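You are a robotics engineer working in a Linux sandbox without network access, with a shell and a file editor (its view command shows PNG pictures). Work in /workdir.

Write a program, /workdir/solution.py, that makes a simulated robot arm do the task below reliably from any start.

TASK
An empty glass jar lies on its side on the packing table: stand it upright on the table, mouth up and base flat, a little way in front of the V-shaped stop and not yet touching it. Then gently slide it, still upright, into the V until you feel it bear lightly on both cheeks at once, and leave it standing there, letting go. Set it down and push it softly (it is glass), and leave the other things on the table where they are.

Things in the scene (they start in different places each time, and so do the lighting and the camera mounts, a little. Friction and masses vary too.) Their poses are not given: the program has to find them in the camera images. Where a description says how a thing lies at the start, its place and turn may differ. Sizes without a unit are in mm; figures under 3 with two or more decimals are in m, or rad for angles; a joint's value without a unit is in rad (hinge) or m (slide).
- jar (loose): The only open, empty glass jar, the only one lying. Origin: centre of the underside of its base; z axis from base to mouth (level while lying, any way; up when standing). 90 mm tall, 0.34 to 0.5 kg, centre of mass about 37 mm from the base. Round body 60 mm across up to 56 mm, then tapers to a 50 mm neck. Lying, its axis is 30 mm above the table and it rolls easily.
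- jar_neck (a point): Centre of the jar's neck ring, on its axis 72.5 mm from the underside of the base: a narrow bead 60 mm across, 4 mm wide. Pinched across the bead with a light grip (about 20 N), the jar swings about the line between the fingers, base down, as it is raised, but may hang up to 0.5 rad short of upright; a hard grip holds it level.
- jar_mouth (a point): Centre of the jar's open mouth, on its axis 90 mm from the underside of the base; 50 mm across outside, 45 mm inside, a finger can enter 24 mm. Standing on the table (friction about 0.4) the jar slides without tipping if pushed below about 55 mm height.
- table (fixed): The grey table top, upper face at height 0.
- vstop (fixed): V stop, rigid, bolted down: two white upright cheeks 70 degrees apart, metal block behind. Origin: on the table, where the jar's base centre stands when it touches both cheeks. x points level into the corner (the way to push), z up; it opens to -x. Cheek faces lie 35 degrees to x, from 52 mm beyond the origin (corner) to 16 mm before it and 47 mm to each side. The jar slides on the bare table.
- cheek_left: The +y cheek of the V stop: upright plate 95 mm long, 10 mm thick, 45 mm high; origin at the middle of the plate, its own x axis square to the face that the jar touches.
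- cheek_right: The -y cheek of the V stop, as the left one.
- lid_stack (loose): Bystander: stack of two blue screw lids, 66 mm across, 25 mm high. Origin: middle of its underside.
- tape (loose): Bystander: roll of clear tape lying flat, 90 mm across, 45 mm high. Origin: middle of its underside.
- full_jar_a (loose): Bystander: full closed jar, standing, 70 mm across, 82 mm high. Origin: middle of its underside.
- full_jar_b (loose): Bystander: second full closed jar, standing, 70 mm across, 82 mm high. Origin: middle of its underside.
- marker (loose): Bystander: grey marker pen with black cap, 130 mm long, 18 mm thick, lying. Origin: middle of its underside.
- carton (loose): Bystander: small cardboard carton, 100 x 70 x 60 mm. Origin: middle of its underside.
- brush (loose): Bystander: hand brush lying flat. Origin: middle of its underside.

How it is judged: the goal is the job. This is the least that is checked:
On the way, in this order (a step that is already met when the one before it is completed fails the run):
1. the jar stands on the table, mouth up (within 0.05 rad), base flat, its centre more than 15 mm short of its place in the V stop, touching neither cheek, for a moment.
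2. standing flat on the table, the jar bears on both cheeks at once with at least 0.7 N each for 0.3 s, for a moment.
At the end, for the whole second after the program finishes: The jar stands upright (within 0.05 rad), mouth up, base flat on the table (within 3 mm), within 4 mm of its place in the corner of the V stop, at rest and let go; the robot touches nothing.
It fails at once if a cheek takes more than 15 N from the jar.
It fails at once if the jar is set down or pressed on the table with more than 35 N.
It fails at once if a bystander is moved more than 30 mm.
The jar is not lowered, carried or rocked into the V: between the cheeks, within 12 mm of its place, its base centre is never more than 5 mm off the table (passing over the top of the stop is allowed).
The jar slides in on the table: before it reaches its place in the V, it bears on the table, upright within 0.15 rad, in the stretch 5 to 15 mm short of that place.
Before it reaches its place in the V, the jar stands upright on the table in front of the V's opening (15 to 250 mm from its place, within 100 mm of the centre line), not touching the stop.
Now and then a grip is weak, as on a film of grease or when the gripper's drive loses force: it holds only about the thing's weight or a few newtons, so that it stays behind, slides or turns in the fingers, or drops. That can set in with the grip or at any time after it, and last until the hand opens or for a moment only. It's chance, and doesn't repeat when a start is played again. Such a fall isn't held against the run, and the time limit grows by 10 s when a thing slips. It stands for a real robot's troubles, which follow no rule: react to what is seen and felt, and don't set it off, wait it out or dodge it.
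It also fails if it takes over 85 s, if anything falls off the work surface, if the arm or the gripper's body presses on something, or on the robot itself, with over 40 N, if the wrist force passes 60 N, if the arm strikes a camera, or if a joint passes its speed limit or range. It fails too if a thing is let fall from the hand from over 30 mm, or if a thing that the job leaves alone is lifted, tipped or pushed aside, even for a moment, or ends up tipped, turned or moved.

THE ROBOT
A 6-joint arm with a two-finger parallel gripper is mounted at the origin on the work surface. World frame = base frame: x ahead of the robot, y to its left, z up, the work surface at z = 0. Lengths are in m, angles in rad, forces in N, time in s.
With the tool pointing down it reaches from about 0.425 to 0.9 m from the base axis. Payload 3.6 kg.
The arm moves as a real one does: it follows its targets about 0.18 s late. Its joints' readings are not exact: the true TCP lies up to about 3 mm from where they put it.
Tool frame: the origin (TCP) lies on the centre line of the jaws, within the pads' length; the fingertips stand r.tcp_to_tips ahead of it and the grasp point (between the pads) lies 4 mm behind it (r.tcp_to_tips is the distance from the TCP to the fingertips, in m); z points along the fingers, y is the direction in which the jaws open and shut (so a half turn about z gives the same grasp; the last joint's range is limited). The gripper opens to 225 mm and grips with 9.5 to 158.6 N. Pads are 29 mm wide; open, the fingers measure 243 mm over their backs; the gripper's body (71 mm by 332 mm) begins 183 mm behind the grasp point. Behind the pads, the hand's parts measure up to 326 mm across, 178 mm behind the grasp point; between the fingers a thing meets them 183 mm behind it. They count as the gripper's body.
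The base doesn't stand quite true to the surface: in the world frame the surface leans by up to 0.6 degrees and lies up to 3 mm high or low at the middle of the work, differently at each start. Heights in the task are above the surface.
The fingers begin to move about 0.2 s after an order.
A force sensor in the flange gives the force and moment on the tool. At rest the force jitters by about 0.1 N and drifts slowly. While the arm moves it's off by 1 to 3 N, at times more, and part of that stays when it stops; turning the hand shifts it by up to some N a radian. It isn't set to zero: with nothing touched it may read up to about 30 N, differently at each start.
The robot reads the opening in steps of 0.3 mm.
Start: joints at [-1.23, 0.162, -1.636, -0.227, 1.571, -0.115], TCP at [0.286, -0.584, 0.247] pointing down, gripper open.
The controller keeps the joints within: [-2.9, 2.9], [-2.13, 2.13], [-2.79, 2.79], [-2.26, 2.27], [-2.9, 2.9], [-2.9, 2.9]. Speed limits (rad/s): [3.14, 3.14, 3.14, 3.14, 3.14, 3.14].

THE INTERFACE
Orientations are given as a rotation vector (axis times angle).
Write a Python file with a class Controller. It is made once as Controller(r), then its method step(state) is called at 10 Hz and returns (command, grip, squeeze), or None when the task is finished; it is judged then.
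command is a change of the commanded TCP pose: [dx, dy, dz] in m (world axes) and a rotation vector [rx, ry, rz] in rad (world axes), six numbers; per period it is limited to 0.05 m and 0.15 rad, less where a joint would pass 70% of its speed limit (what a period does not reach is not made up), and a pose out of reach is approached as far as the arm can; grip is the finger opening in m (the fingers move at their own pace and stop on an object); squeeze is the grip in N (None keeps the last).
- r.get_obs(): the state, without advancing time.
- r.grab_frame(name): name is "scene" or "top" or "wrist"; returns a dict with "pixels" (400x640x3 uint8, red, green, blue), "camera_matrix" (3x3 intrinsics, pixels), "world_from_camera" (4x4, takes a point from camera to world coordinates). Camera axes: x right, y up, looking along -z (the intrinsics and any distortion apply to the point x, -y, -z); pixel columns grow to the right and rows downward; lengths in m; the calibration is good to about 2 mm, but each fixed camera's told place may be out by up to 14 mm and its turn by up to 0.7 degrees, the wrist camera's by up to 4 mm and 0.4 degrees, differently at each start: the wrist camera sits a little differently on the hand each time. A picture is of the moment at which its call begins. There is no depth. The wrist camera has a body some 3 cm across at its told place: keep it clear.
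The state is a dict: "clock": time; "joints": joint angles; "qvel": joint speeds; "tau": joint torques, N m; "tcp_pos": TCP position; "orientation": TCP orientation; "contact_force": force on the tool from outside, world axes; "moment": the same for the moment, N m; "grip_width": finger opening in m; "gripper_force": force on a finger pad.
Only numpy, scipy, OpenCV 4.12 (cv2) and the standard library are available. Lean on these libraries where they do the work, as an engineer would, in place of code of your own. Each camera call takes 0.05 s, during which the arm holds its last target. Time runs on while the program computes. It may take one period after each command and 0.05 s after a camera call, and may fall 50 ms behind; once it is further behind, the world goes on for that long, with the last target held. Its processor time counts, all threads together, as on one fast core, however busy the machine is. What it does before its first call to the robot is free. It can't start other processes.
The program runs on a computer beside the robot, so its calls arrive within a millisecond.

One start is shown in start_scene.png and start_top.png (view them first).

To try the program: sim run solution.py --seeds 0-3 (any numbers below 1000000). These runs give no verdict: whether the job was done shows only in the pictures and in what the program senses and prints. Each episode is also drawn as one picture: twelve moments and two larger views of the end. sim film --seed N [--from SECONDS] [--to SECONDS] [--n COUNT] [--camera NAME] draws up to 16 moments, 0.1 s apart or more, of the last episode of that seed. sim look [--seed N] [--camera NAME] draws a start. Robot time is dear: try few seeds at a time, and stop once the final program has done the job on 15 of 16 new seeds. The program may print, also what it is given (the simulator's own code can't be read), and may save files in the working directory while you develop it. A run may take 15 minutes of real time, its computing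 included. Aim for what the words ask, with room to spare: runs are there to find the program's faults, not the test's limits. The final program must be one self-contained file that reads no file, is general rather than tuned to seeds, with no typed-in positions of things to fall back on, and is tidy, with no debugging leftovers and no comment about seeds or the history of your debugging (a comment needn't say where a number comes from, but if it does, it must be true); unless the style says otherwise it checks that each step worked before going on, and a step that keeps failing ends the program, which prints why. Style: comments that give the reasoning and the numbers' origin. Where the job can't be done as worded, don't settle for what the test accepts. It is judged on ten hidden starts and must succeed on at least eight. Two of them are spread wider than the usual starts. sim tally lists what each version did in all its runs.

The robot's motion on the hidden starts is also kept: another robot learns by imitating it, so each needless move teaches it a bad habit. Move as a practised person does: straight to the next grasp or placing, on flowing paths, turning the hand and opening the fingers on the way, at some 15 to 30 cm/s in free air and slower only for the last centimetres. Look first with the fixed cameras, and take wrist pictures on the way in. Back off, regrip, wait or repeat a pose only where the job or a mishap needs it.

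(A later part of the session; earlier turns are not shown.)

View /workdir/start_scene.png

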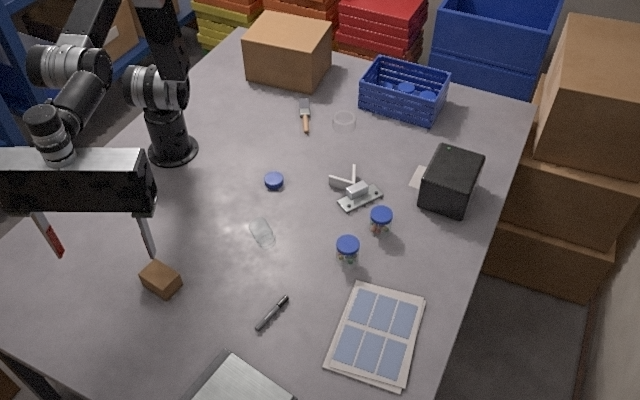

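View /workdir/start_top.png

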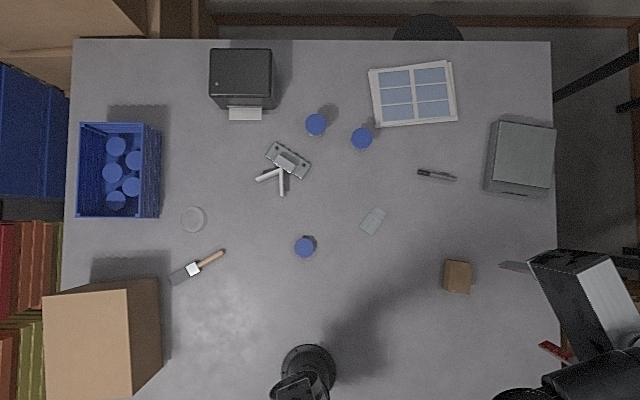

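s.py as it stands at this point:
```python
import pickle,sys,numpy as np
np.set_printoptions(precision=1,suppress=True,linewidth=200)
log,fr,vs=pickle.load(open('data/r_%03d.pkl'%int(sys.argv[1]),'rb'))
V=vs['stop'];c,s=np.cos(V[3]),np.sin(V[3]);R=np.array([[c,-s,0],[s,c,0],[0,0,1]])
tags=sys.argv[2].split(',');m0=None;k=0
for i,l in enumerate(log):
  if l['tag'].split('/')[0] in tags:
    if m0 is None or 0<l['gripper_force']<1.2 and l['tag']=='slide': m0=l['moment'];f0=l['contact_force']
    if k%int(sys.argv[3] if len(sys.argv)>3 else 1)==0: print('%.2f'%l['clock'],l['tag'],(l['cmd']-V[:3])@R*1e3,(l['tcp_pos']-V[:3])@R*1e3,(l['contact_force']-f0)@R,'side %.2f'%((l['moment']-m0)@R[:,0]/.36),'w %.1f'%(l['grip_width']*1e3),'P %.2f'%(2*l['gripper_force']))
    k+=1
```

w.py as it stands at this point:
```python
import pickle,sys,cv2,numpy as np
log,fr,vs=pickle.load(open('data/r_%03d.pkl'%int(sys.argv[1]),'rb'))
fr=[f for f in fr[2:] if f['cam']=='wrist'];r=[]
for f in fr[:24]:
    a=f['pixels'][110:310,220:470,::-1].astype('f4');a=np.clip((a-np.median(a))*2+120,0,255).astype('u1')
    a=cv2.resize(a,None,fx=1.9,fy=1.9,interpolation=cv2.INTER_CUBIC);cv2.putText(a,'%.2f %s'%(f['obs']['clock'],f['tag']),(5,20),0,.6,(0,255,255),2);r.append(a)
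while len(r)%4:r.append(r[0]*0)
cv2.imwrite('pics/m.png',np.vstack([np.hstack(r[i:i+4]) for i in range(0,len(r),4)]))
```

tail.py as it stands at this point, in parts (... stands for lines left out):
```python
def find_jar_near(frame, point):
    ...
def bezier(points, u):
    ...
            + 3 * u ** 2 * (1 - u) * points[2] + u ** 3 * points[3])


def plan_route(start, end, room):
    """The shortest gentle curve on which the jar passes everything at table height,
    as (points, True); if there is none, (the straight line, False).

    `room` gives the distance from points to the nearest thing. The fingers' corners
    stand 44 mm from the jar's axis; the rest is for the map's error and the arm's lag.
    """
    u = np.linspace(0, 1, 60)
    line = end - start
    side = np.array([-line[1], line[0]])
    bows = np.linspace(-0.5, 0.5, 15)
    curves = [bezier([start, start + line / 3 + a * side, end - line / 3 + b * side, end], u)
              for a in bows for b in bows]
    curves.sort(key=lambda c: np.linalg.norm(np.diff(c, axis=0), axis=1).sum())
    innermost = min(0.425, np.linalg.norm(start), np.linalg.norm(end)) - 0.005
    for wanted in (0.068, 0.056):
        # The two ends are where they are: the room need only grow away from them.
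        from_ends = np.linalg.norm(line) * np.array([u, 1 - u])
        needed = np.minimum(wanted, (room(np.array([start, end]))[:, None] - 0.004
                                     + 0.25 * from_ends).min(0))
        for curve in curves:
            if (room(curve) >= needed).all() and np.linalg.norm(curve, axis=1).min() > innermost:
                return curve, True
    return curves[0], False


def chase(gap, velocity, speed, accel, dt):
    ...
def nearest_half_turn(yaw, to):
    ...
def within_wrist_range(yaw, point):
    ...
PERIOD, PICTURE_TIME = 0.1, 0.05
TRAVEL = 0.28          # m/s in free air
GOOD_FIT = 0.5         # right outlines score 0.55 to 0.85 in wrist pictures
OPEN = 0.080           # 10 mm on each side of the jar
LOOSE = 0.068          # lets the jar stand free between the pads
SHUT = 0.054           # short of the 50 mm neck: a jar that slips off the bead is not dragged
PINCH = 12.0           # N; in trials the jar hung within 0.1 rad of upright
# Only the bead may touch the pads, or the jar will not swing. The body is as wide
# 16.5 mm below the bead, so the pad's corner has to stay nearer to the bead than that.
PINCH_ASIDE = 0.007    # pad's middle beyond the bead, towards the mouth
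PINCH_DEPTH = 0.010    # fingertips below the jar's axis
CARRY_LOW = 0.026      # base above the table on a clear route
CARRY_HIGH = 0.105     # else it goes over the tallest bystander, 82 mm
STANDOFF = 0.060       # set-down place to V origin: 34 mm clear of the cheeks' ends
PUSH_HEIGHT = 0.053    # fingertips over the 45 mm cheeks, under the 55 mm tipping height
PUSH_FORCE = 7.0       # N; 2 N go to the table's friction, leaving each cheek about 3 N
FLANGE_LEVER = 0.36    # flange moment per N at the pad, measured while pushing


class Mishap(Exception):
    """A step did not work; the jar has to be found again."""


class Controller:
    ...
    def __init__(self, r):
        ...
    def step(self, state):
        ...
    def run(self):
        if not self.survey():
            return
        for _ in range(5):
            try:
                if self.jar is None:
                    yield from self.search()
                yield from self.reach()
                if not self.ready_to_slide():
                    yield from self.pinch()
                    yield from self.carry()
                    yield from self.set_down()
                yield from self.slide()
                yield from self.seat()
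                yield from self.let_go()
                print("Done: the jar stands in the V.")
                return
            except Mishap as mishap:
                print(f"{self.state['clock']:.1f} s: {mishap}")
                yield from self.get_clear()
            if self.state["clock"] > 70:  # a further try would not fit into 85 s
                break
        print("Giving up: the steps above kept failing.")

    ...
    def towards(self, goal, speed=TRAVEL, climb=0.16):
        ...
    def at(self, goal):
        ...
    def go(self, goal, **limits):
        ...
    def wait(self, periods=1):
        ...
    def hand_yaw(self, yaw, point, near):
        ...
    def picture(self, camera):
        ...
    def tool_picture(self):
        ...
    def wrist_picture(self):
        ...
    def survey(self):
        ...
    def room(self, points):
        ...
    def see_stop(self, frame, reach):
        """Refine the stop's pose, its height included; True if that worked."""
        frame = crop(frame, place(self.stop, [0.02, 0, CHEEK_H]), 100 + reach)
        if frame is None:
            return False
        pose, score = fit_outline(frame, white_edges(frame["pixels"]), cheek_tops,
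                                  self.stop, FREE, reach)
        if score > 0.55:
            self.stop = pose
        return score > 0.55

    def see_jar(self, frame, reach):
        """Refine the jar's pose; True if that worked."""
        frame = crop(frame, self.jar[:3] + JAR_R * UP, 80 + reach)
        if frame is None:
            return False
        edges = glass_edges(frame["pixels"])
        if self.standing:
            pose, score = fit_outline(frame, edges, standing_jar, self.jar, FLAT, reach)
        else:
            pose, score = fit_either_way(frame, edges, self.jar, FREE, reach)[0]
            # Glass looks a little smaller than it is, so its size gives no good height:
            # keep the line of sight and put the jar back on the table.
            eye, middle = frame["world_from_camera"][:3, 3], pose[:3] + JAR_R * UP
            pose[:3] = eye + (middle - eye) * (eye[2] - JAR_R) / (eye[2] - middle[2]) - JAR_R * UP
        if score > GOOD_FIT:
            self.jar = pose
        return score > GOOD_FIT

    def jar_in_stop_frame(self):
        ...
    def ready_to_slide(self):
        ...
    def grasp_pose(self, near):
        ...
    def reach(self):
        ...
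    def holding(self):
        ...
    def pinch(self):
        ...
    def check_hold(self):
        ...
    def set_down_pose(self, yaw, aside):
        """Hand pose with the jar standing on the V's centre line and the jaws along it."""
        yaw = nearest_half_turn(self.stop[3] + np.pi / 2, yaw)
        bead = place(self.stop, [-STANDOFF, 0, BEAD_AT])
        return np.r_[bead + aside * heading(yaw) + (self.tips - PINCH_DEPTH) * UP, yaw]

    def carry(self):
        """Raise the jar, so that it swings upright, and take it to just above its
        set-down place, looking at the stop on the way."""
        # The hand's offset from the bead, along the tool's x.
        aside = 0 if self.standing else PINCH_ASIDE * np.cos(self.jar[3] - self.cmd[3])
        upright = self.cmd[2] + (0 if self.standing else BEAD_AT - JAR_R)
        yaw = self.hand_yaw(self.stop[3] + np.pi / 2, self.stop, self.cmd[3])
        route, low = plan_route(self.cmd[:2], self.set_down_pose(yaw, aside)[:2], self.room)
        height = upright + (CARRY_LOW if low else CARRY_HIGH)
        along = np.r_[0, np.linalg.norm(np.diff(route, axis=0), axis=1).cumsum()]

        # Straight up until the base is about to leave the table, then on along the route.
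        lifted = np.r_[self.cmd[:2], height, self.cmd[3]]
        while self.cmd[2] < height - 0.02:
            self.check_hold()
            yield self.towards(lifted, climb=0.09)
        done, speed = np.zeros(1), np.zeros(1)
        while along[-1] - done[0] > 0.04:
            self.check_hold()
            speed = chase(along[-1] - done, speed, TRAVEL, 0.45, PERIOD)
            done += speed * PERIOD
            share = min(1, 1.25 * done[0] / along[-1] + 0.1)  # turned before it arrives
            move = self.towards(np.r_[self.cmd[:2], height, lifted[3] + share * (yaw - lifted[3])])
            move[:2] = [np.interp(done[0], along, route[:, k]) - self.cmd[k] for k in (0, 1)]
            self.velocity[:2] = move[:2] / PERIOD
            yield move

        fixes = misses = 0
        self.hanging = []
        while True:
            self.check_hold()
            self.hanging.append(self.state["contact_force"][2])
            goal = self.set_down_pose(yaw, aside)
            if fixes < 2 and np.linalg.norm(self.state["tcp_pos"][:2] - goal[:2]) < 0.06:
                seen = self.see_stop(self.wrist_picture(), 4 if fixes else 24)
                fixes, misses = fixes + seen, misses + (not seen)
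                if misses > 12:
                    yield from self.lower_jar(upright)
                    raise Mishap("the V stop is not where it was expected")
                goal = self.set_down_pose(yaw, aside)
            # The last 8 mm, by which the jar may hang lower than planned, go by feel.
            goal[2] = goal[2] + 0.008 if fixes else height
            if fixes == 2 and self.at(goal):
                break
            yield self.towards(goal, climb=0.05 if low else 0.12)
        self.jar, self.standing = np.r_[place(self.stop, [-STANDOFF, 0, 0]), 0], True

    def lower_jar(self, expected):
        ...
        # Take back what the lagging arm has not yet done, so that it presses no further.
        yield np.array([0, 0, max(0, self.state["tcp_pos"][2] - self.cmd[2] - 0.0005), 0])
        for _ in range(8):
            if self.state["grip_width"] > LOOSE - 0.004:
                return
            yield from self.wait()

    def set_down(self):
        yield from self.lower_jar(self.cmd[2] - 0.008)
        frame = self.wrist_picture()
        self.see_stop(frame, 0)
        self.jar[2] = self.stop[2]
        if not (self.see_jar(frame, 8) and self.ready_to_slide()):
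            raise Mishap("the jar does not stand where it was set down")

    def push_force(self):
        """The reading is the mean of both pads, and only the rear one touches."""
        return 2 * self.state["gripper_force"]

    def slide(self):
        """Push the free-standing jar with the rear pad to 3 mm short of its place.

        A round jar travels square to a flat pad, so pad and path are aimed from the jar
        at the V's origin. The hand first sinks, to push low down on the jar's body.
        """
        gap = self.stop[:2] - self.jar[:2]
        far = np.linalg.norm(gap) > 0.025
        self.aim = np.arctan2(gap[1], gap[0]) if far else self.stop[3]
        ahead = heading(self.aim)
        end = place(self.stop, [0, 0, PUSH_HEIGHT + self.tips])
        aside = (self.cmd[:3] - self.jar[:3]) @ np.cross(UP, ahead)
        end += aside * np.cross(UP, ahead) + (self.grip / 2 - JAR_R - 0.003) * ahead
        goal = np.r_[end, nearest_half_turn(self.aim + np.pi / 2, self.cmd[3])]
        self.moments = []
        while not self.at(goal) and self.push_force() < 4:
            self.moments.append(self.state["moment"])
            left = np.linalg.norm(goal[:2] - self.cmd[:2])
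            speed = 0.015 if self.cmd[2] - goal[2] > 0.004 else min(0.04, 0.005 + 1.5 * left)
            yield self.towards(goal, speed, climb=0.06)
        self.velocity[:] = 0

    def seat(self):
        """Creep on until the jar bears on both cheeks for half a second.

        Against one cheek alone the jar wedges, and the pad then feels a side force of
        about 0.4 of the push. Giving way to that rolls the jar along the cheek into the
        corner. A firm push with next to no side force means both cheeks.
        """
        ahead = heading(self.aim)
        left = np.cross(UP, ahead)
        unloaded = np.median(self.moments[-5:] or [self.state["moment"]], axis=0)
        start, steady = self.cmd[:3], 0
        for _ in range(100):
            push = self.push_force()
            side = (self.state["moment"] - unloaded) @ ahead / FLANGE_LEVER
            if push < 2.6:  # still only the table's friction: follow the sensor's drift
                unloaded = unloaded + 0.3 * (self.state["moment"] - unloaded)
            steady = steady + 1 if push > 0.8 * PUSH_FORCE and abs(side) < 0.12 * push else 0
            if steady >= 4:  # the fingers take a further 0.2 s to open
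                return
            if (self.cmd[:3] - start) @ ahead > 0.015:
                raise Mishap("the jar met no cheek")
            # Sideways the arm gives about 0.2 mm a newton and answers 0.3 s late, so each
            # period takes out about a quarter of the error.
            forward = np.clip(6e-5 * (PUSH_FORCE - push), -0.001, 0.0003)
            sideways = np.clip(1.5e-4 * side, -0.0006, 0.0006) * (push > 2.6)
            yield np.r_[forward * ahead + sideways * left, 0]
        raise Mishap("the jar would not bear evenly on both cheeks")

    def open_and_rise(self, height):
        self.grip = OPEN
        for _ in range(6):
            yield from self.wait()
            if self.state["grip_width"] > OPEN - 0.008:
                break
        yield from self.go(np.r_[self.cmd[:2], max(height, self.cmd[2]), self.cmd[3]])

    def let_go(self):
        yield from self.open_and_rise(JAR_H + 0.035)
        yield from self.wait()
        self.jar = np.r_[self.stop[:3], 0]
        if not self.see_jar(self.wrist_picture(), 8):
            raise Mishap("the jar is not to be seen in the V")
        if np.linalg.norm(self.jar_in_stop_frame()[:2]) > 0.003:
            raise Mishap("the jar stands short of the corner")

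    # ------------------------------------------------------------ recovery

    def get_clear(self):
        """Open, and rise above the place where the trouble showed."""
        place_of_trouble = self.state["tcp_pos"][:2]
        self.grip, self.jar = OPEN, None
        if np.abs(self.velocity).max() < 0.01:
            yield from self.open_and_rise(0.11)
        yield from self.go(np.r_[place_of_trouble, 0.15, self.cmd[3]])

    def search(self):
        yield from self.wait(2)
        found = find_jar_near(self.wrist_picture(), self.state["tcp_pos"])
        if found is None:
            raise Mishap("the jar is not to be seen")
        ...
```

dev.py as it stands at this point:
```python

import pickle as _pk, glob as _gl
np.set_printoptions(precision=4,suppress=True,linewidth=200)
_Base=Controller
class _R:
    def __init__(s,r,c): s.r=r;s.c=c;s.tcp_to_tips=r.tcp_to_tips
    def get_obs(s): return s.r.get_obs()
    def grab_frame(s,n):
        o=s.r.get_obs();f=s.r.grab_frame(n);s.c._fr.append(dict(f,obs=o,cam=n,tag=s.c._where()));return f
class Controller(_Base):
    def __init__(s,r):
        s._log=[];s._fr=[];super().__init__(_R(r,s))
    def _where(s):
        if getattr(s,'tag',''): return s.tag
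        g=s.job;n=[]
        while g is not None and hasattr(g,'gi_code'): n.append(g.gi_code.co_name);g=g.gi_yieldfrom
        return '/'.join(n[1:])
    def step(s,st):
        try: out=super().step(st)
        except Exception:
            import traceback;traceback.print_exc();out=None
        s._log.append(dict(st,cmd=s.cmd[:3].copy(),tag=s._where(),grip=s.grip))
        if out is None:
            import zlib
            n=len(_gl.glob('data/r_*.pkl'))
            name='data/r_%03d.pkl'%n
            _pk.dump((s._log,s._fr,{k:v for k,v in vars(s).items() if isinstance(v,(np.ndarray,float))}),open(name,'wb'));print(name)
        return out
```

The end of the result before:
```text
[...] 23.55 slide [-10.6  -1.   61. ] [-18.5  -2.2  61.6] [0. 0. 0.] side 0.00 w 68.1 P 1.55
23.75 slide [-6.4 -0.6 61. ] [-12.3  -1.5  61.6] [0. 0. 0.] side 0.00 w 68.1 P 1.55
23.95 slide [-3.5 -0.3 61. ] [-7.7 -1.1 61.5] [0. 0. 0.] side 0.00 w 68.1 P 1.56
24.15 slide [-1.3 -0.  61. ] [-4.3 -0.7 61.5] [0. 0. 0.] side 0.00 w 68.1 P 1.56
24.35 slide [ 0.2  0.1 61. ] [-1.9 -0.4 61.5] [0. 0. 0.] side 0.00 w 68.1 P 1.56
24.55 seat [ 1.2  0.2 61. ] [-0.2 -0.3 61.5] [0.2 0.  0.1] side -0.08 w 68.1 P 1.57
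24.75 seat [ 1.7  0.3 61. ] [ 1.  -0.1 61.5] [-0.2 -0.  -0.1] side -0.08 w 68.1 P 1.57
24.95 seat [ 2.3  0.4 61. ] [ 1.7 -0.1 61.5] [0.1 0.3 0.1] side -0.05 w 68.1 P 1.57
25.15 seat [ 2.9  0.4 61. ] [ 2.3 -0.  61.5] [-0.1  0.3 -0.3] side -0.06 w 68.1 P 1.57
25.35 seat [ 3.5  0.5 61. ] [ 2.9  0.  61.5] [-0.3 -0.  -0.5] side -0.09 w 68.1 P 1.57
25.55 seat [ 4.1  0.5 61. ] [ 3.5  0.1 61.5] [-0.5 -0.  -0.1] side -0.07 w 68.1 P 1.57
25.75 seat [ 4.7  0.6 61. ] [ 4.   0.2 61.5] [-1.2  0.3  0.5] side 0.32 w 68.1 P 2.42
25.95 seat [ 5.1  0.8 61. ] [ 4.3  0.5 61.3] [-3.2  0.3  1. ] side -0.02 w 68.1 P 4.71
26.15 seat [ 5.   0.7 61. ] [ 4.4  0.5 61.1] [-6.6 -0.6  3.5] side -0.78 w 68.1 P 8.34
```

```bash
cd /workdir; python3 s.py 2 carry,set_down | grep -v touch | cut -c1-150 | head -75; cat > t6.py <<'E'
import sys,pickle
exec(open('head.py').read());exec(open('tail.py').read())
np.set_printoptions(precision=2,suppress=True,linewidth=200)
def draw(f,outline,pose):
    o=outline((f['world_from_camera'][:3,3]-pose[:3])@rot_z(pose[3]));uv=project(f,place(pose,o[:,0]));c=(uv.mean(0)-55).astype(int)
    a=f['pixels'][c[1]:c[1]+110,c[0]:c[0]+110,::-1].astype('f4');a=np.clip((a-np.median(a))*2+120,0,255).astype('u1')
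    im=cv2.resize(a,None,fx=4,fy=4,interpolation=cv2.INTER_CUBIC)
    for p in uv: cv2.circle(im,tuple(((p-c+.5)*4).astype(int)),1,(0,0,255),-1)
    return im
class R:
    tcp_to_tips=.008
    def get_obs(s): return s.f['obs']
    def grab_frame(s,n): return s.f
def load(n):
    log,fr,vs=pickle.load(open('data/r_%03d.pkl'%int(n),'rb'));r=R();c=Controller(r);c.mount=vs['mount'];c.stop=vs['stop'];out=[]
    for f in fr[2:]:
        if f['cam']=='wrist': r.f=f;out.append(c.wrist_picture())
    return c,out,log
if __name__=='__main__':
  ims=[]
  for n in sys.argv[1:]:
    c,fr,log=load(n)
    for g in fr:
        if g['tag'] in('let_go','set_down'):
            c.standing=True;c.jar=np.r_[place(c.stop,[-.06*(g['tag']!='let_go'),0,0]),0]
            p,s=fit_outline(g,glass_edges(g['pixels']),standing_jar,c.jar,FLAT,8);c.jar=p
            print(n,g['tag'],c.jar_in_stop_frame()*1e3,s);ims.append(draw(g,standing_jar,p))
  ims+=[ims[0]*0]*(-len(ims)%4)
  cv2.imwrite('pics/m.png',np.vstack([np.hstack(ims[i:i+4]) for i in range(0,len(ims),4)]))
E
python3 t6.py 2 3 4
```

View /workdir/pics/m.png

```text
9.90 carry [-128.1 -506.9   35.6] [-128.  -507.2   31.6] [0. 0. 0.] side 0.00 w 59.3 P 31.43
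10.00 carry [-128.1 -506.9   44.6] [-128.2 -507.1   31.7] [ 0.  -0.5 -3.3] side -0.41 w 59.3 P 24.00
10.10 carry [-128.1 -506.9   53.6] [-128.5 -506.8   34. ] [ 1.4 -0.6 -4.9] side -0.03 w 59.3 P 24.00
10.20 carry [-128.1 -506.9   62.6] [-128.4 -506.9   40.2] [ 0.5 -1.1 -3.9] side 0.06 w 59.3 P 24.00
10.30 carry [-128.1 -506.9   71.6] [-128.1 -507.1   48.5] [ 1.8 -0.9 -4.1] side 0.06 w 59.3 P 24.00
10.40 carry [-128.1 -506.9   80.6] [-127.9 -507.3   57.4] [ 0.4 -0.4 -3.5] side 0.03 w 59.3 P 24.00
10.50 carry [-122.7 -502.9   89.9] [-127.8 -507.3   66.3] [ 0.8 -0.3 -2.9] side 0.05 w 59.3 P 24.00
10.60 carry [-112.1 -494.5   96.2] [-127.6 -507.1   75.2] [-0.  -1.  -3.6] side -0.32 w 59.3 P 24.00
10.70 carry [ -97.1 -480.9   99.4] [-124.7 -504.9   84. ] [-0.2 -0.1 -4.7] side -0.57 w 59.3 P 24.00
10.80 carry [ -79.4 -460.5   99.6] [-117.4 -499.3   91.4] [-2.7 -4.1 -3. ] side -1.96 w 59.3 P 23.99
10.90 carry [ -64.8 -436.7   99.6] [-105.  -489.1   98.1] [-0.8 -3.3 -3.1] side -0.98 w 59.3 P 23.97
11.00 carry [ -54.9 -410.5   99.6] [ -88.7 -473.7  103.6] [ 1.2 -2.6 -3. ] side -0.62 w 59.0 P 23.99
11.10 carry [ -49.9 -383.    99.6] [ -73.6 -452.9  104.9] [-0.8 -2.5 -3.9] side -0.82 w 59.0 P 23.99
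11.20 carry [ -49.2 -355.1   99.6] [ -61.4 -428.6  105.3] [ 2.9 -1.2 -2.9] side -0.31 w 59.0 P 23.99
11.30 carry [ -51.9 -327.2   99.6] [ -52.5 -402.6  105.3] [ 0.4 -1.1 -3.1] side -0.13 w 59.0 P 23.99
11.40 carry [ -57.  -299.7   99.6] [ -46.8 -375.9  104.9] [ 3.6 -3.  -2.6] side -0.27 w 59.0 P 23.99
11.50 carry [ -63.6 -272.5   99.6] [ -48.  -347.4  103.4] [ 1.1 -0.3 -5.9] side 0.12 w 59.0 P 23.99
11.60 carry [ -71.1 -245.5   99.6] [ -51.3 -319.5  103. ] [ 2.  -1.5 -4.7] side -0.04 w 59.0 P 23.99
11.70 carry [ -78.8 -218.6   99.6] [ -56.3 -291.9  103.1] [ 2.1  0.3 -4.5] side 0.07 w 59.0 P 23.99
11.80 carry [ -86.  -191.5   99.6] [ -62.8 -264.6  103.1] [ 0.6 -1.3 -3.1] side 0.08 w 59.0 P 23.99
11.90 carry [ -92.2 -164.2   99.6] [ -70.  -237.4  103.2] [ 1.3 -1.3 -2.8] side 0.18 w 59.0 P 23.99
12.00 carry [ -96.5 -136.6   99.6] [ -77.2 -210.3  103.2] [ 1.4 -1.9 -2.9] side 0.13 w 59.0 P 23.99
12.10 carry [ -98.1 -108.6   99.6] [ -83.8 -183.   103.1] [ 1.4 -0.2 -5.1] side 0.17 w 59.0 P 23.99
12.20 carry [-95.9 -80.7  99.6] [ -89.  -155.5  103.1] [ 2.7 -2.4 -3.8] side 0.20 w 59.0 P 23.99
12.30 carry [-89.8 -55.9  99.6] [ -93.1 -127.8  103. ] [ 3.2 -1.2 -3.9] side 0.33 w 59.0 P 23.99
12.40 carry [-81.8 -36.5  99.6] [ -95.3 -100.5  103. ] [-0.6  1.1 -4. ] side 0.47 w 59.0 P 24.00
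12.50 carry [-72.6 -22.7  99.6] [-90.6 -74.6 104.5] [ 2.2 -1.5 -3.9] side 0.82 w 59.0 P 24.00
12.60 carry [-63.4  -9.7  92.1] [-84.1 -52.3 105.2] [ 0.6  0.1 -4.6] side 0.96 w 59.0 P 24.00
12.75 carry [-60.2  -6.2  84.6] [-73.9 -29.5 104.4] [ 2.7  0.2 -1.4] side 0.54 w 59.0 P 24.00
12.90 carry [-60.2  -6.2  79.8] [-68.  -15.8  95.2] [ 1.2  1.2 -4.8] side 0.94 w 59.0 P 24.00
13.00 carry [-60.2  -6.2  78.4] [-64.3 -10.7  89. ] [ 2.7  0.1 -4.5] side 0.54 w 59.0 P 24.00
13.10 set_down/set_down/lower_jar [-60.2  -6.2  77.7] [-61.6  -8.3  84. ] [ 2.6  0.4 -5.2] side 0.56 w 59.0 P 24.00
13.20 set_down/set_down/lower_jar [-60.2  -6.2  77.7] [-59.1  -7.2  82.2] [-1.4 -4.   7.6] side -2.83 w 59.3 P 24.04
13.30 set_down/set_down/lower_jar [-60.2  -6.2  81.3] [-57.6  -6.7  81.8] [-2.4 -4.2 10.6] side -3.68 w 59.3 P 24.12
13.40 set_down/set_down/lower_jar/wait [-60.2  -6.2  81.3] [-57.2  -6.6  81.6] [-1.4 -4.5  9.3] side -3.31 w 59.3 P 24.12
13.50 set_down/set_down/lower_jar/wait [-60.2  -6.2  81.3] [-57.2  -6.6  81.6] [-1.4 -4.4  9.1] side -3.23 w 59.3 P 24.13
13.60 set_down/wait [-60.2  -6.2  81.3] [-57.3  -6.5  81.5] [ 2.3 -0.7  1.6] side 0.28 w 65.9 P 0.00
13.75 set_down/wait [-60.2  -6.2  81.3] [-59.1  -6.7  80.4] [ 2.2 -0.5 -0.2] side 0.24 w 67.9 P 0.00
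13.85 set_down/wait [-60.2  -6.2  81.3] [-59.7  -6.8  80. ] [ 2.4 -0.8 -0.1] side 0.28 w 67.9 P 0.00
13.95 set_down/wait [-60.2  -6.2  81.3] [-60.   -6.9  80.1] [ 2.2 -0.3 -0.6] side 0.30 w 76.2 P 0.00
21.75 set_down/wait [-60.2  -6.2  81.3] [-60.1  -6.5  81.6] [ 2.  -0.5 -0.3] side 0.24 w 80.1 P 0.00
21.85 set_down/wait [-60.2  -6.2  81.3] [-60.1  -6.6  81.6] [ 2.2 -0.6 -0.2] side 0.27 w 80.1 P 0.00
21.95 set_down/wait [-60.2  -6.2  81.3] [-60.1  -6.6  81.7] [ 2.3 -0.5 -0.4] side 0.21 w 80.1 P 0.00
22.05 set_down/wait [-60.2  -6.2  81.3] [-60.1  -6.5  81.7] [ 2.3 -0.8 -0.1] side 0.24 w 72.0 P 0.00
Traceback (most recent call last):
  File "/workdir/t6.py", line 28, in <module>
    ims+=[ims[0]*0]*(-len(ims)%4)
          ~~~^^^
IndexError: list index out of range
```

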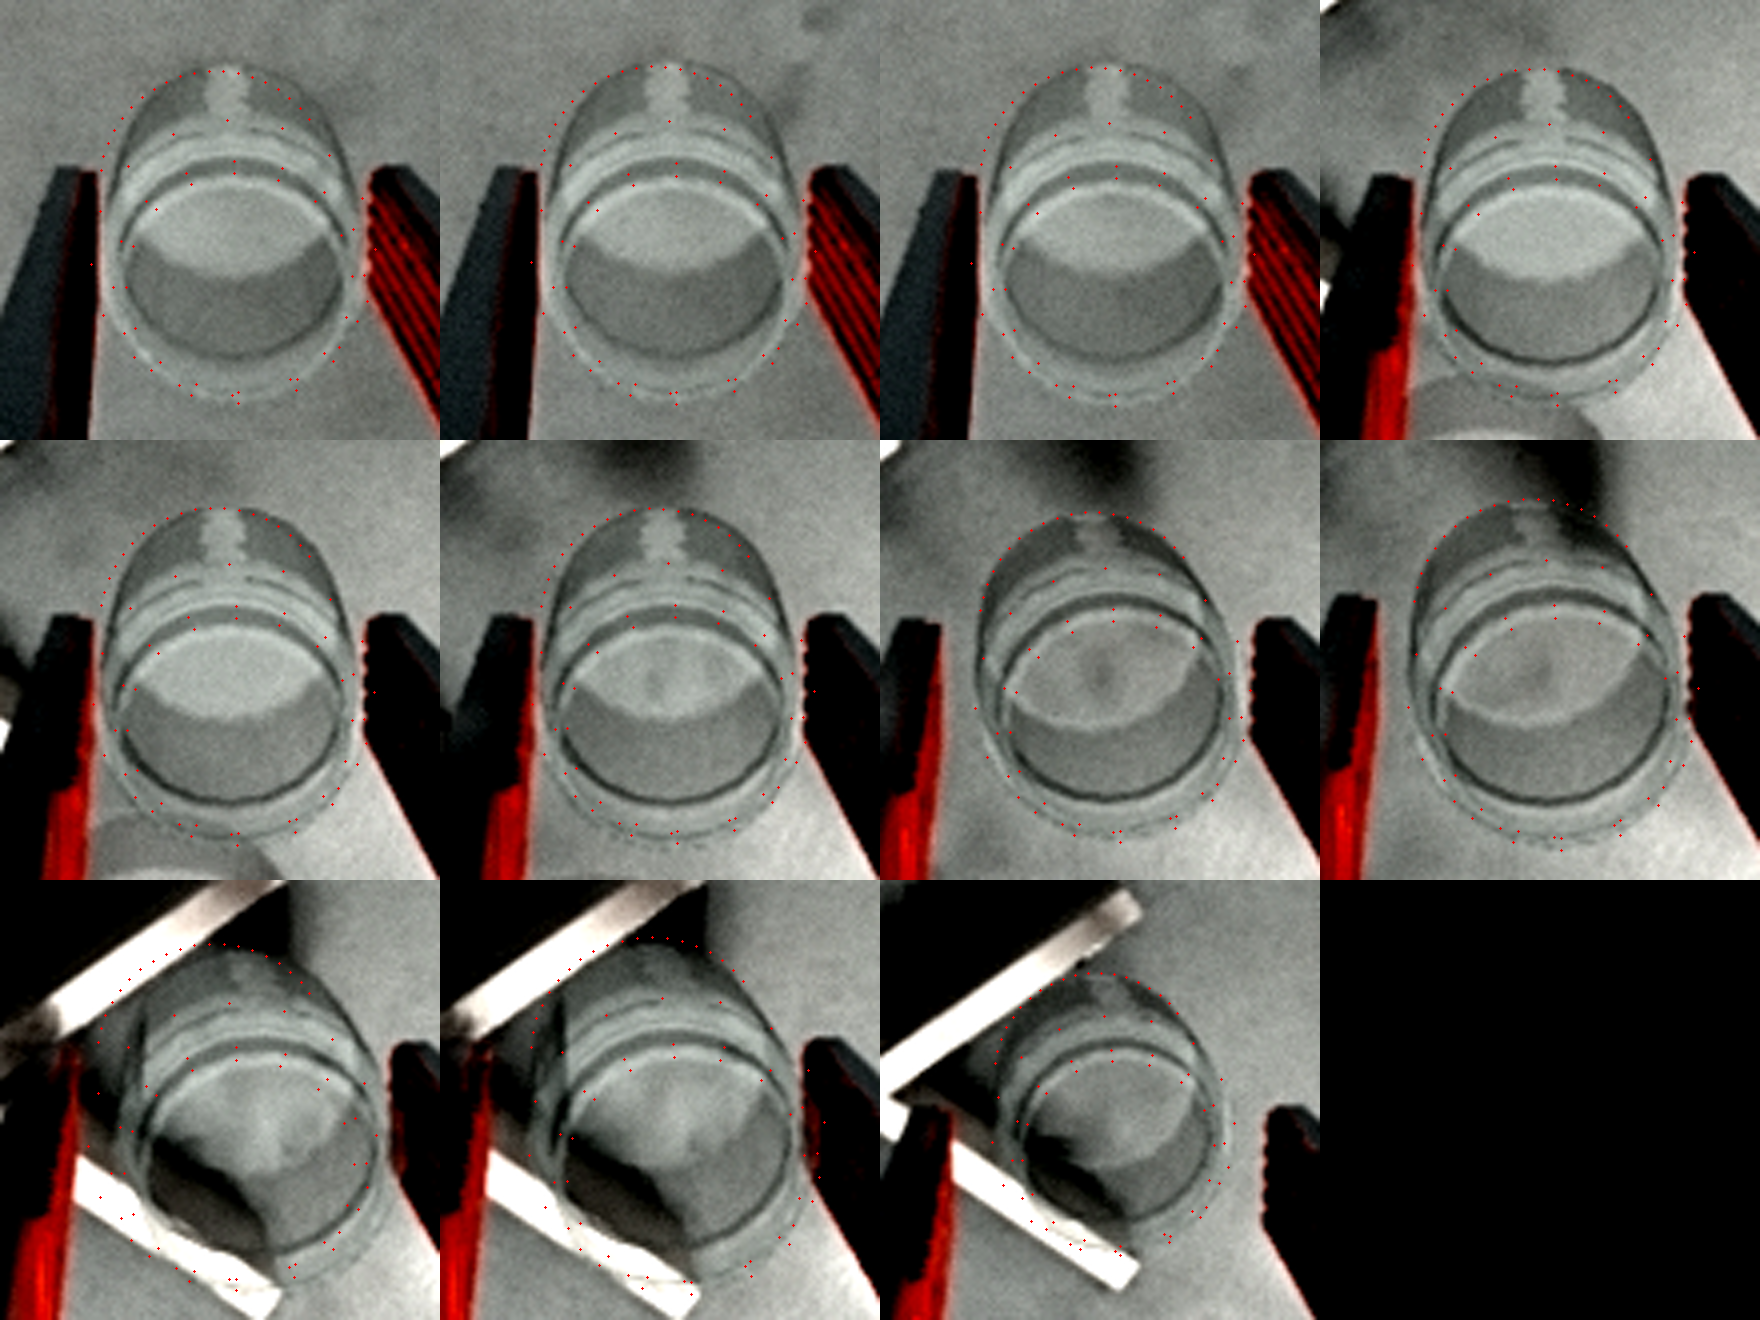

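```bash
cd /workdir; python3 - <<'E'
s=open('t6.py').read()
s=s.replace("        if g['tag'] in('let_go','set_down'):","        d=(g['obs']['tcp_pos']-c.stop[:3])@rot_z(c.stop[3]);g['tag']='let_go' if abs(d[0])<.02 and abs(d[1])<.02 else 'set_down' if .062<g['obs']['grip_width']<.07 else ''\n        if g['tag']:")
open('t6.py','w').write(s)
E
python3 t6.py 2 3 4
```

View /workdir/pics/m.png

```text
2 set_down [-58.01  -6.01   0.  ] 0.7123724496597756
2 let_go [-0.63  0.2  -0.  ] 0.7740389496748588
3 set_down [-62.68  -1.09   0.  ] 0.6221848589385611
3 let_go [-3.21  1.39  0.  ] 0.7598675264626064
3 let_go [-2.64  0.7   0.  ] 0.7252263627835619
3 let_go [-2.49  0.55  0.  ] 0.7268769243477968
3 let_go [-2.73  0.7   0.  ] 0.723871421560832
3 let_go [-2.02  1.51  0.  ] 0.7003849164840289
4 set_down [-59.44   0.75   0.  ] 0.8447358406650284
4 let_go [ 0.24  0.36 -0.  ] 0.8863942034564245
4 let_go [ 0.11  0.64 -0.  ] 0.9022410472526361
4 let_go [ 0.07  0.36 -0.  ] 0.8992134986218971
4 let_go [-0.89  0.13 -0.  ] 0.7767599094004244
```

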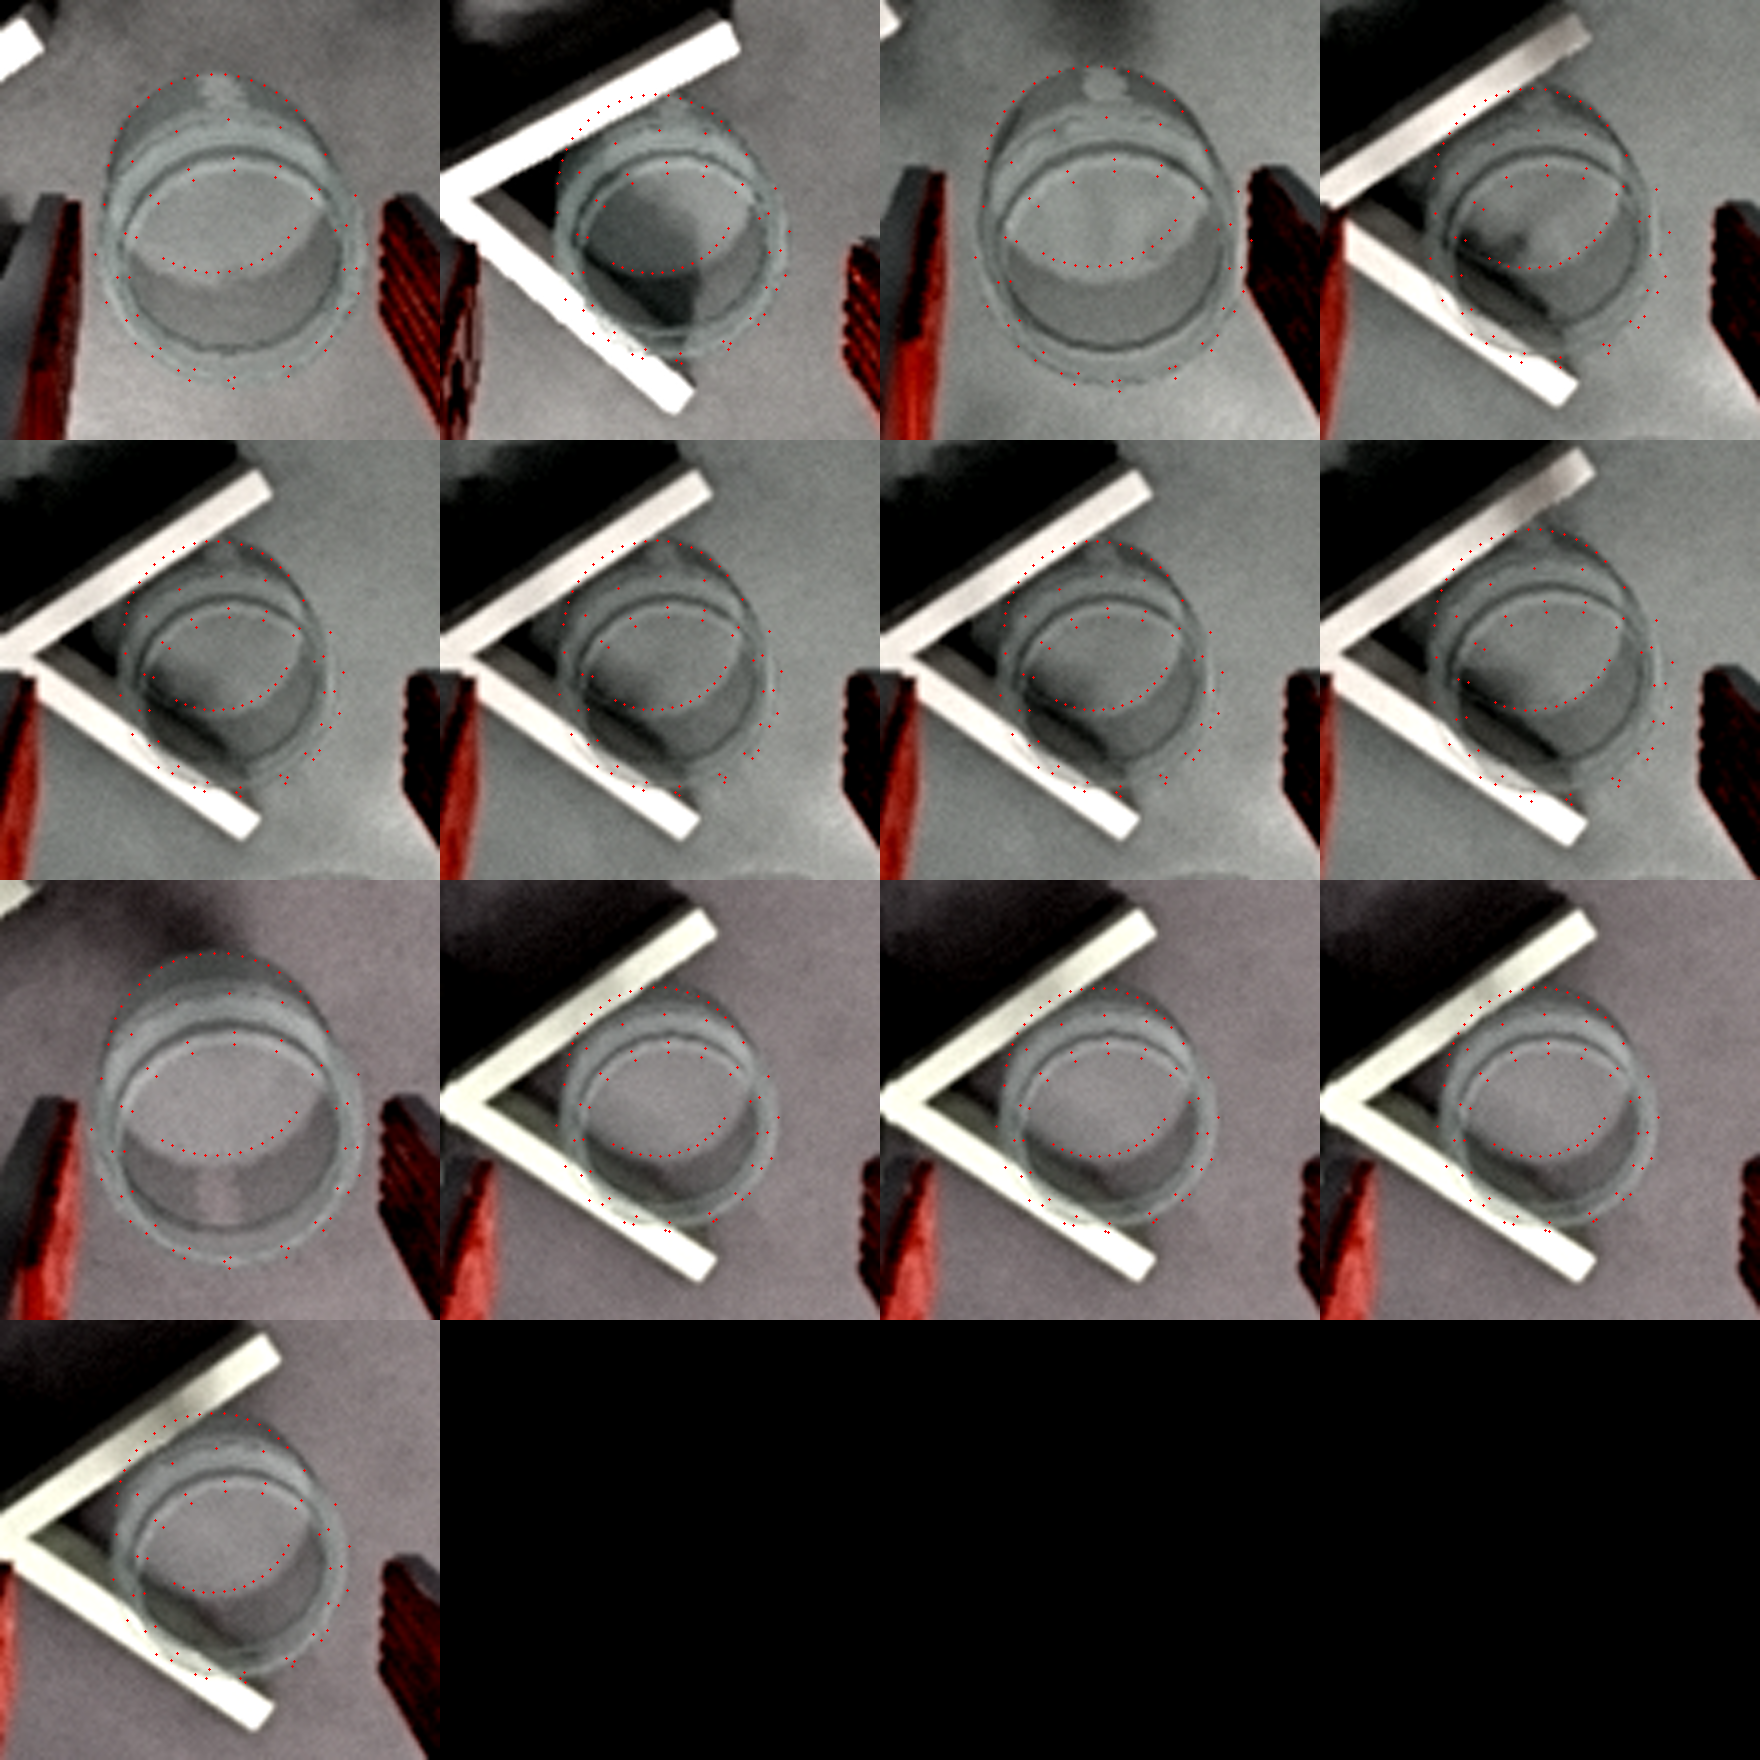

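```bash
cd /workdir; python3 - <<'E'
s=open('tail.py').read()
def rep(a,b,new):
    global s
    i=s.index(a);j=s.index(b,i);s=s[:i]+new+s[j:]
def sub(a,b):
    global s
    assert a in s,a
    s=s.replace(a,b)
sub('''The fingers' corners
    stand 44 mm from the jar's axis; the rest is for the map's error and the arm's lag.''','''The jar takes 30 mm
    of it; the rest is for its swing, the map's error and the arm's lag.''')
sub("(0.068, 0.056)","(0.057, 0.048)")
sub("PINCH_DEPTH = 0.010 ","PINCH_DEPTH = 0.012 ")
sub("PUSH_FORCE = 7.0       # N; 2 N go to the table's friction, leaving each cheek about 3 N\n","")
sub('''            self.stop = pose
''','''            self.stop = pose + [0, 0, 0.0015, 0]  # it looks that much lower than it feels
''')
sub('''                                  self.stop, FREE, reach)''','''                                  self.stop - [0, 0, 0.0015, 0], FREE, reach)''')
rep("            # Glass looks","        if score > GOOD_FIT:\n            self.jar",'''            # By its size the jar seems some 7 mm lower than the table feels, with much
            # scatter, so that gets little weight. The line of sight is kept.
            eye, middle = frame["world_from_camera"][:3, 3], pose[:3] + JAR_R * UP
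            axis = JAR_R + np.clip(0.3 * (pose[2] + 0.007), -0.003, 0.003)
            pose[:3] = eye + (middle - eye) * (eye[2] - axis) / (eye[2] - middle[2]) - JAR_R * UP
''')
sub("fit_either_way(frame, edges, self.jar, FREE, reach)","fit_either_way(frame, edges, self.jar * [1, 1, 0, 1], FREE, reach)")
sub('''        return np.r_[bead + aside * heading(yaw) + (self.tips - PINCH_DEPTH) * UP, yaw]''','''        # After the swing the jar hangs about 3 mm lower than it was pinched (measured).
        return np.r_[bead + aside * heading(yaw) + (self.tips - PINCH_DEPTH + 0.003) * UP, yaw]''')
rep("            # The last 8 mm","    def set_down(self)",'''            if fixes == 2 and np.linalg.norm(goal[:2] - self.cmd[:2]) < 2e-4:
                return goal[2]
            goal[2] = goal[2] + 0.018 if fixes else height
            yield self.towards(goal, climb=0.05 if low else 0.12)

    def lower_jar(self, expected):
        """Sink until the table takes the jar's weight (3.3 N or more), and open.
        `expected` is the hand's height for that, good to about 5 mm."""
        self.velocity[:] = 0
        weight = np.median(self.hanging)
        pressed = False
        while self.cmd[2] > expected - 0.012:
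            self.check_hold()
            z = self.state["tcp_pos"][2]
            was_pressed = pressed
            pressed = z < expected + 0.016 and self.state["contact_force"][2] - weight > 3
            # While the arm is still fast the sensor errs by as much: then ask twice.
            if pressed and (was_pressed or z - self.cmd[2] < 0.004):
                break
            # Upright the arm gives only 0.02 mm a newton, hence 7 mm/s for the touch.
            sink = np.clip(0.3 * (self.cmd[2] - expected - 0.005), 0.0007, 0.012)
            yield np.array([0, 0, 0 if pressed else -sink, 0])
        self.grip = LOOSE
        # Take back what the lagging arm has not yet done, so that it presses no further.
        yield np.array([0, 0, max(0, self.state["tcp_pos"][2] - self.cmd[2] - 0.001), 0])
        for _ in range(8):
            if self.state["grip_width"] > LOOSE - 0.004:
                return
            yield from self.wait()

''')
sub('''                    yield from self.carry()
                    yield from self.set_down()''','''                    touchdown = yield from self.carry()
                    yield from self.set_down(touchdown)''')
rep("    def set_down(self)","    def push_force",'''    def set_down(self, touchdown):
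        yield from self.lower_jar(touchdown)
        frame = self.wrist_picture()
        self.see_stop(frame, 0)  # from one picture, the camera's errors cancel
        self.jar, self.standing = np.r_[place(self.stop, [-STANDOFF, 0, 0]), 0], True
        if not (self.see_jar(frame, 8) and self.ready_to_slide()):
            raise Mishap("the jar does not stand where it was set down")

''')
sub('''                    yield from self.pinch()
''','''                    yield from self.pinch()
''')
sub('''                yield from self.slide()
                yield from self.seat()
''','''                yield from self.seat(*(yield from self.slide()))
''')
rep("    def slide(self)","    def open_and_rise",'''    def slide(self):
        """Push the free-standing jar with the rear pad to 2 mm short of its place.

        A round jar travels square to a flat pad, so pad and path are aimed from the jar
        at the V's origin. The hand first sinks, to push low down on the jar's body.
        Gives the direction, the hand's offset to the left of the jar, and the readings.
        """
        gap = self.stop[:2] - self.jar[:2]
        aim = np.arctan2(gap[1], gap[0]) if np.linalg.norm(gap) > 0.025 else self.stop[3]
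        ahead, left = heading(aim), heading(aim + np.pi / 2)
        aside = (self.cmd[:3] - self.jar[:3]) @ left
        end = (place(self.stop, [0, 0, PUSH_HEIGHT + self.tips])
               + aside * left + (self.grip / 2 - JAR_R - 0.002) * ahead)
        goal = np.r_[end, nearest_half_turn(aim + np.pi / 2, self.cmd[3])]
        readings, blocked = [self.reading()], 0
        while not self.at(goal) and blocked < 3:
            if self.push_force() > 4:  # twice the table's friction: wait and feel again
                blocked += 1
                yield from self.wait()
                continue
            readings.append(self.reading())
            blocked = 0
            to_go = np.linalg.norm(goal[:2] - self.cmd[:2])
            speed = 0.004 if self.cmd[2] - goal[2] > 0.002 else min(0.05, 0.004 + 2 * to_go)
            yield self.towards(goal, speed, climb=0.07)
        self.velocity[:] = 0
        return ahead, aside, np.median(readings[-5:], axis=0)

    def reading(self):
        """(push, side force to the V's left, upward force) on the pad, not zeroed. The
        side force is taken from the moment, which is about ten times less noisy."""
        side = self.state["moment"] @ heading(self.stop[3]) / FLANGE_LEVER
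        return np.array([self.push_force(), side, self.state["contact_force"][2]])

    def seat(self, ahead, aside, sliding):
        """Creep on until the jar is felt to bear on both cheeks for half a second.

        Against one cheek alone the jar wedges, and the pad feels a side force of 0.55 of
        the net push (tan 27.5 degrees by the geometry, and so measured). Whatever the
        push exceeds that by, both cheeks share. Giving way to the side force rolls the
        jar along the cheek into the corner. That is done by turning the hand: the big
        joints stick for some 3 mm when they reverse.
        """
        reach = self.grip / 2  # hand's axis to the rear pad
        yaw, steady, firm = self.cmd[3], 0, 7.0
        sliding[0] = np.clip(sliding[0], 1.4, 2.2)  # friction 0.4 on 0.34 to 0.5 kg
        for _ in range(120):
            push = self.push_force()
            net, side, down = self.reading() - sliding
            if net < 0.3:  # no cheek yet: follow the sensor's drift
                sliding[1:] += 0.3 * np.array([side, down])
            net -= 0.4 * max(down, 0)  # the pad presses the jar down, which adds friction
            shared = net - abs(side) / 0.55
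            short = (self.stop[:3] - self.state["tcp_pos"]) @ ahead + reach - JAR_R
            steady = steady + 1 if shared > 2.6 else 0  # over 1.2 N on each cheek
            if steady >= 4:  # the fingers take a further 0.2 s to open
                if short > 0.003:
                    raise Mishap("something stops the jar short of the corner")
                return
            if short < -0.008:
                raise Mishap("the jar met no cheek")
            if abs(self.cmd[3] - yaw) > 0.25:
                break
            if steady:
                yield np.zeros(4)
                continue
            # At 2.5 mm/s the arm's lag adds some 6 N after the touch, well short of the
            # 15 N limit. More is asked for only by degrees, while one cheek bears too little.
            firm = min(10.5, firm + 0.25 * (push > 5))
            forward = np.clip(6e-5 * (firm - push), 0, 0.00025)
            # Rolling is gentle near the corner, where the side force changes 15 N a mm.
            roll = side * (3e-5 + 0.05 * np.clip(short - 0.0008, 0, 0.002)) * (abs(side) > 0.4)
            turn = -roll / reach
            yield np.r_[max(0, forward - turn * aside) * ahead, turn]
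        raise Mishap("the jar would not bear on both cheeks")

''')
sub('''> 0.003:
            raise Mishap("the jar stands short of the corner")''','''> 0.005:  # this view errs by up to 3 mm
            raise Mishap("the jar did not stay in the corner")''')
open('tail.py','w').write(s)
s=open('s.py').read()
s=s.replace("'P %.2f'%(2*l['gripper_force'])","'P %.2f'%(2*l['gripper_force']),'j6 %.3f'%l['joints'][5]")
open('s.py','w').write(s)
E
cat > info.py <<'E'

_Real=Controller
class Controller(_Real):
    def pinch(s):
        print('pinch %.1f'%s.state['clock'],s.jar,s.standing,'yaw %.2f'%s.cmd[3]);yield from super().pinch()
    def set_down(s,t):
        t0=s.state['clock'];s._n=len(s._log)
        try: yield from super().set_down(t)
        finally:
            L=s._log[s._n:];fz=[l['contact_force'][2]-np.median(s.hanging) for l in L]
            print('down %.1f-%.1f'%(t0,s.state['clock']),'err %.1f'%((s.state['tcp_pos'][2]-t)*1e3),'peak %.1f'%max(fz+[0]),'V',s.stop,'jar',s.jar_in_stop_frame()*1e3)
    def seat(s,ahead,aside,sl):
        t0=s.state['clock'];n=len(s._log);y=s.cmd[3]
        try: yield from super().seat(ahead,aside,sl)
        finally:
            net,side,down=s.reading()-sl
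            print('seat %.1f-%.1f'%(t0,s.state['clock']),'peak %.1f'%max([2*l['gripper_force'] for l in s._log[n-3:]]),'net %.1f side %.1f down %.1f'%(net,side,down),'turn %.3f'%(s.cmd[3]-y),'short %.1f'%(1e3*((s.stop[:3]-s.state['tcp_pos'])@ahead+s.grip/2-JAR_R)))
    def let_go(s):
        yield from super().let_go();print('final',s.jar_in_stop_frame()*1e3)
E
cat > go.sh <<'E'
cat head.py tail.py info.py $2 dev.py > try.py; sim run try.py --seeds $1 | grep -v drawn | sed 's/(forces smoothed.*limit)//'
E
sed -i "s/n=len(_gl.glob('data\/r_\*.pkl'))/n=int(abs(s._fr[0]['world_from_camera'][0,3])*1e6)%900+100/" dev.py; sh go.sh 0-5
```

```text
seed 0: ran (15.04 s, 0.09 s of it while the program computed)
  peaks : {'wrist_N': 10.2, 'joint_speed': 0.36}
  printed:
    pinch 2.6 [ 0.461  -0.2622 -0.0001  5.6236] False yaw -0.66
    down 6.2-7.7 err 4.1 peak 12.5 V [ 0.5584  0.2763  0.0032 -0.0653] jar [-63.8392  -3.4727   0.    ]
    seat 9.9-12.5 peak 9.8 net 8.1 side -0.9 down 2.6 turn 0.025 short -0.9
    final [-3.3708  0.5183  0.    ]
    Done: the jar stands in the V.
    data/r_958.pkl
seed 1: ran (18.0 s, 0.15 s of it while the program computed)
  peaks : {'wrist_N': 8.05, 'joint_speed': 0.45}
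  printed:
    pinch 3.0 [ 0.438  -0.1889  0.0011  1.3434] False yaw -1.80
    4.6 s: the jar slipped out of the fingers
    pinch 7.4 [ 0.5196 -0.0402  0.      1.3088] True yaw -1.39
    down 9.4-11.6 err -0.9 peak 9.8 V [ 0.4949  0.2201 -0.0008  0.1929] jar [-60.2794   0.0792   0.    ]
    seat 13.7-15.4 peak 6.9 net 5.7 side -0.3 down 1.8 turn 0.001 short -0.8
    final [-2.4745 -0.2222 -0.    ]
    Done: the jar stands in the V.
    data/r_444.pkl
seed 2: ran (14.33 s, 0.13 s of it while the program computed)
  peaks : {'wrist_N': 8.93, 'joint_speed': 0.53}
  printed:
    pinch 2.7 [ 0.5237 -0.2941 -0.003   3.8379] False yaw -2.45
    down 6.0-7.3 err 5.7 peak 11.5 V [ 0.6535  0.1821 -0.0017 -0.0574] jar [-59.2149  -5.5483   0.    ]
    seat 9.5-11.8 peak 8.7 net 7.2 side -0.3 down 2.3 turn 0.017 short -0.7
    final [-1.8077 -0.2748 -0.    ]
    Done: the jar stands in the V.
    data/r_448.pkl
seed 3: ran (15.67 s, 0.17 s of it while the program computed)
  peaks : {'wrist_N': 11.22, 'joint_speed': 0.48}
  printed:
    pinch 2.9 [ 0.5187 -0.2276 -0.003   4.5501] False yaw -1.73
    down 5.8-7.3 err 4.3 peak 14.1 V [ 0.6189  0.1152 -0.0021 -0.0484] jar [-64.2186  -5.3998  -0.    ]
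    seat 9.4-13.1 peak 10.6 net 9.1 side -0.7 down 3.6 turn 0.099 short -0.9
    final [-2.077  -0.8899 -0.    ]
    Done: the jar stands in the V.
    data/r_804.pkl
seed 4: ran (14.27 s, 0.07 s of it while the program computed)
  peaks : {'wrist_N': 11.66, 'joint_speed': 0.26}
  printed:
    pinch 3.0 [ 0.493  -0.2984  0.0006  8.0584] False yaw -1.37
    down 5.9-7.8 err 1.1 peak 9.1 V [ 0.6668  0.0523 -0.0004  6.2027] jar [-62.2085   0.126    0.    ]
    seat 9.8-11.7 peak 10.3 net 9.0 side 0.7 down 5.7 turn 0.021 short 0.3
    final [0.9389 2.4885 0.    ]
    Done: the jar stands in the V.
    data/r_246.pkl
seed 5: ran (21.16 s, 0.16 s of it while the program computed)
  peaks : {'wrist_N': 11.59, 'joint_speed': 0.54}
  printed:
    pinch 3.5 [ 0.5211 -0.1382 -0.0013  5.1197] False yaw -1.16
    down 7.1-9.4 err 2.4 peak 10.2 V [0.5948 0.1328 0.0037 5.4418] jar [-55.9662  -3.4129  -0.    ]
    seat 11.4-18.6 peak 10.6 net 9.1 side -0.4 down 5.0 turn 0.181 short -4.8
    final [-1.73    2.4948 -0.    ]
    Done: the jar stands in the V.
    data/r_278.pkl
6 run
```

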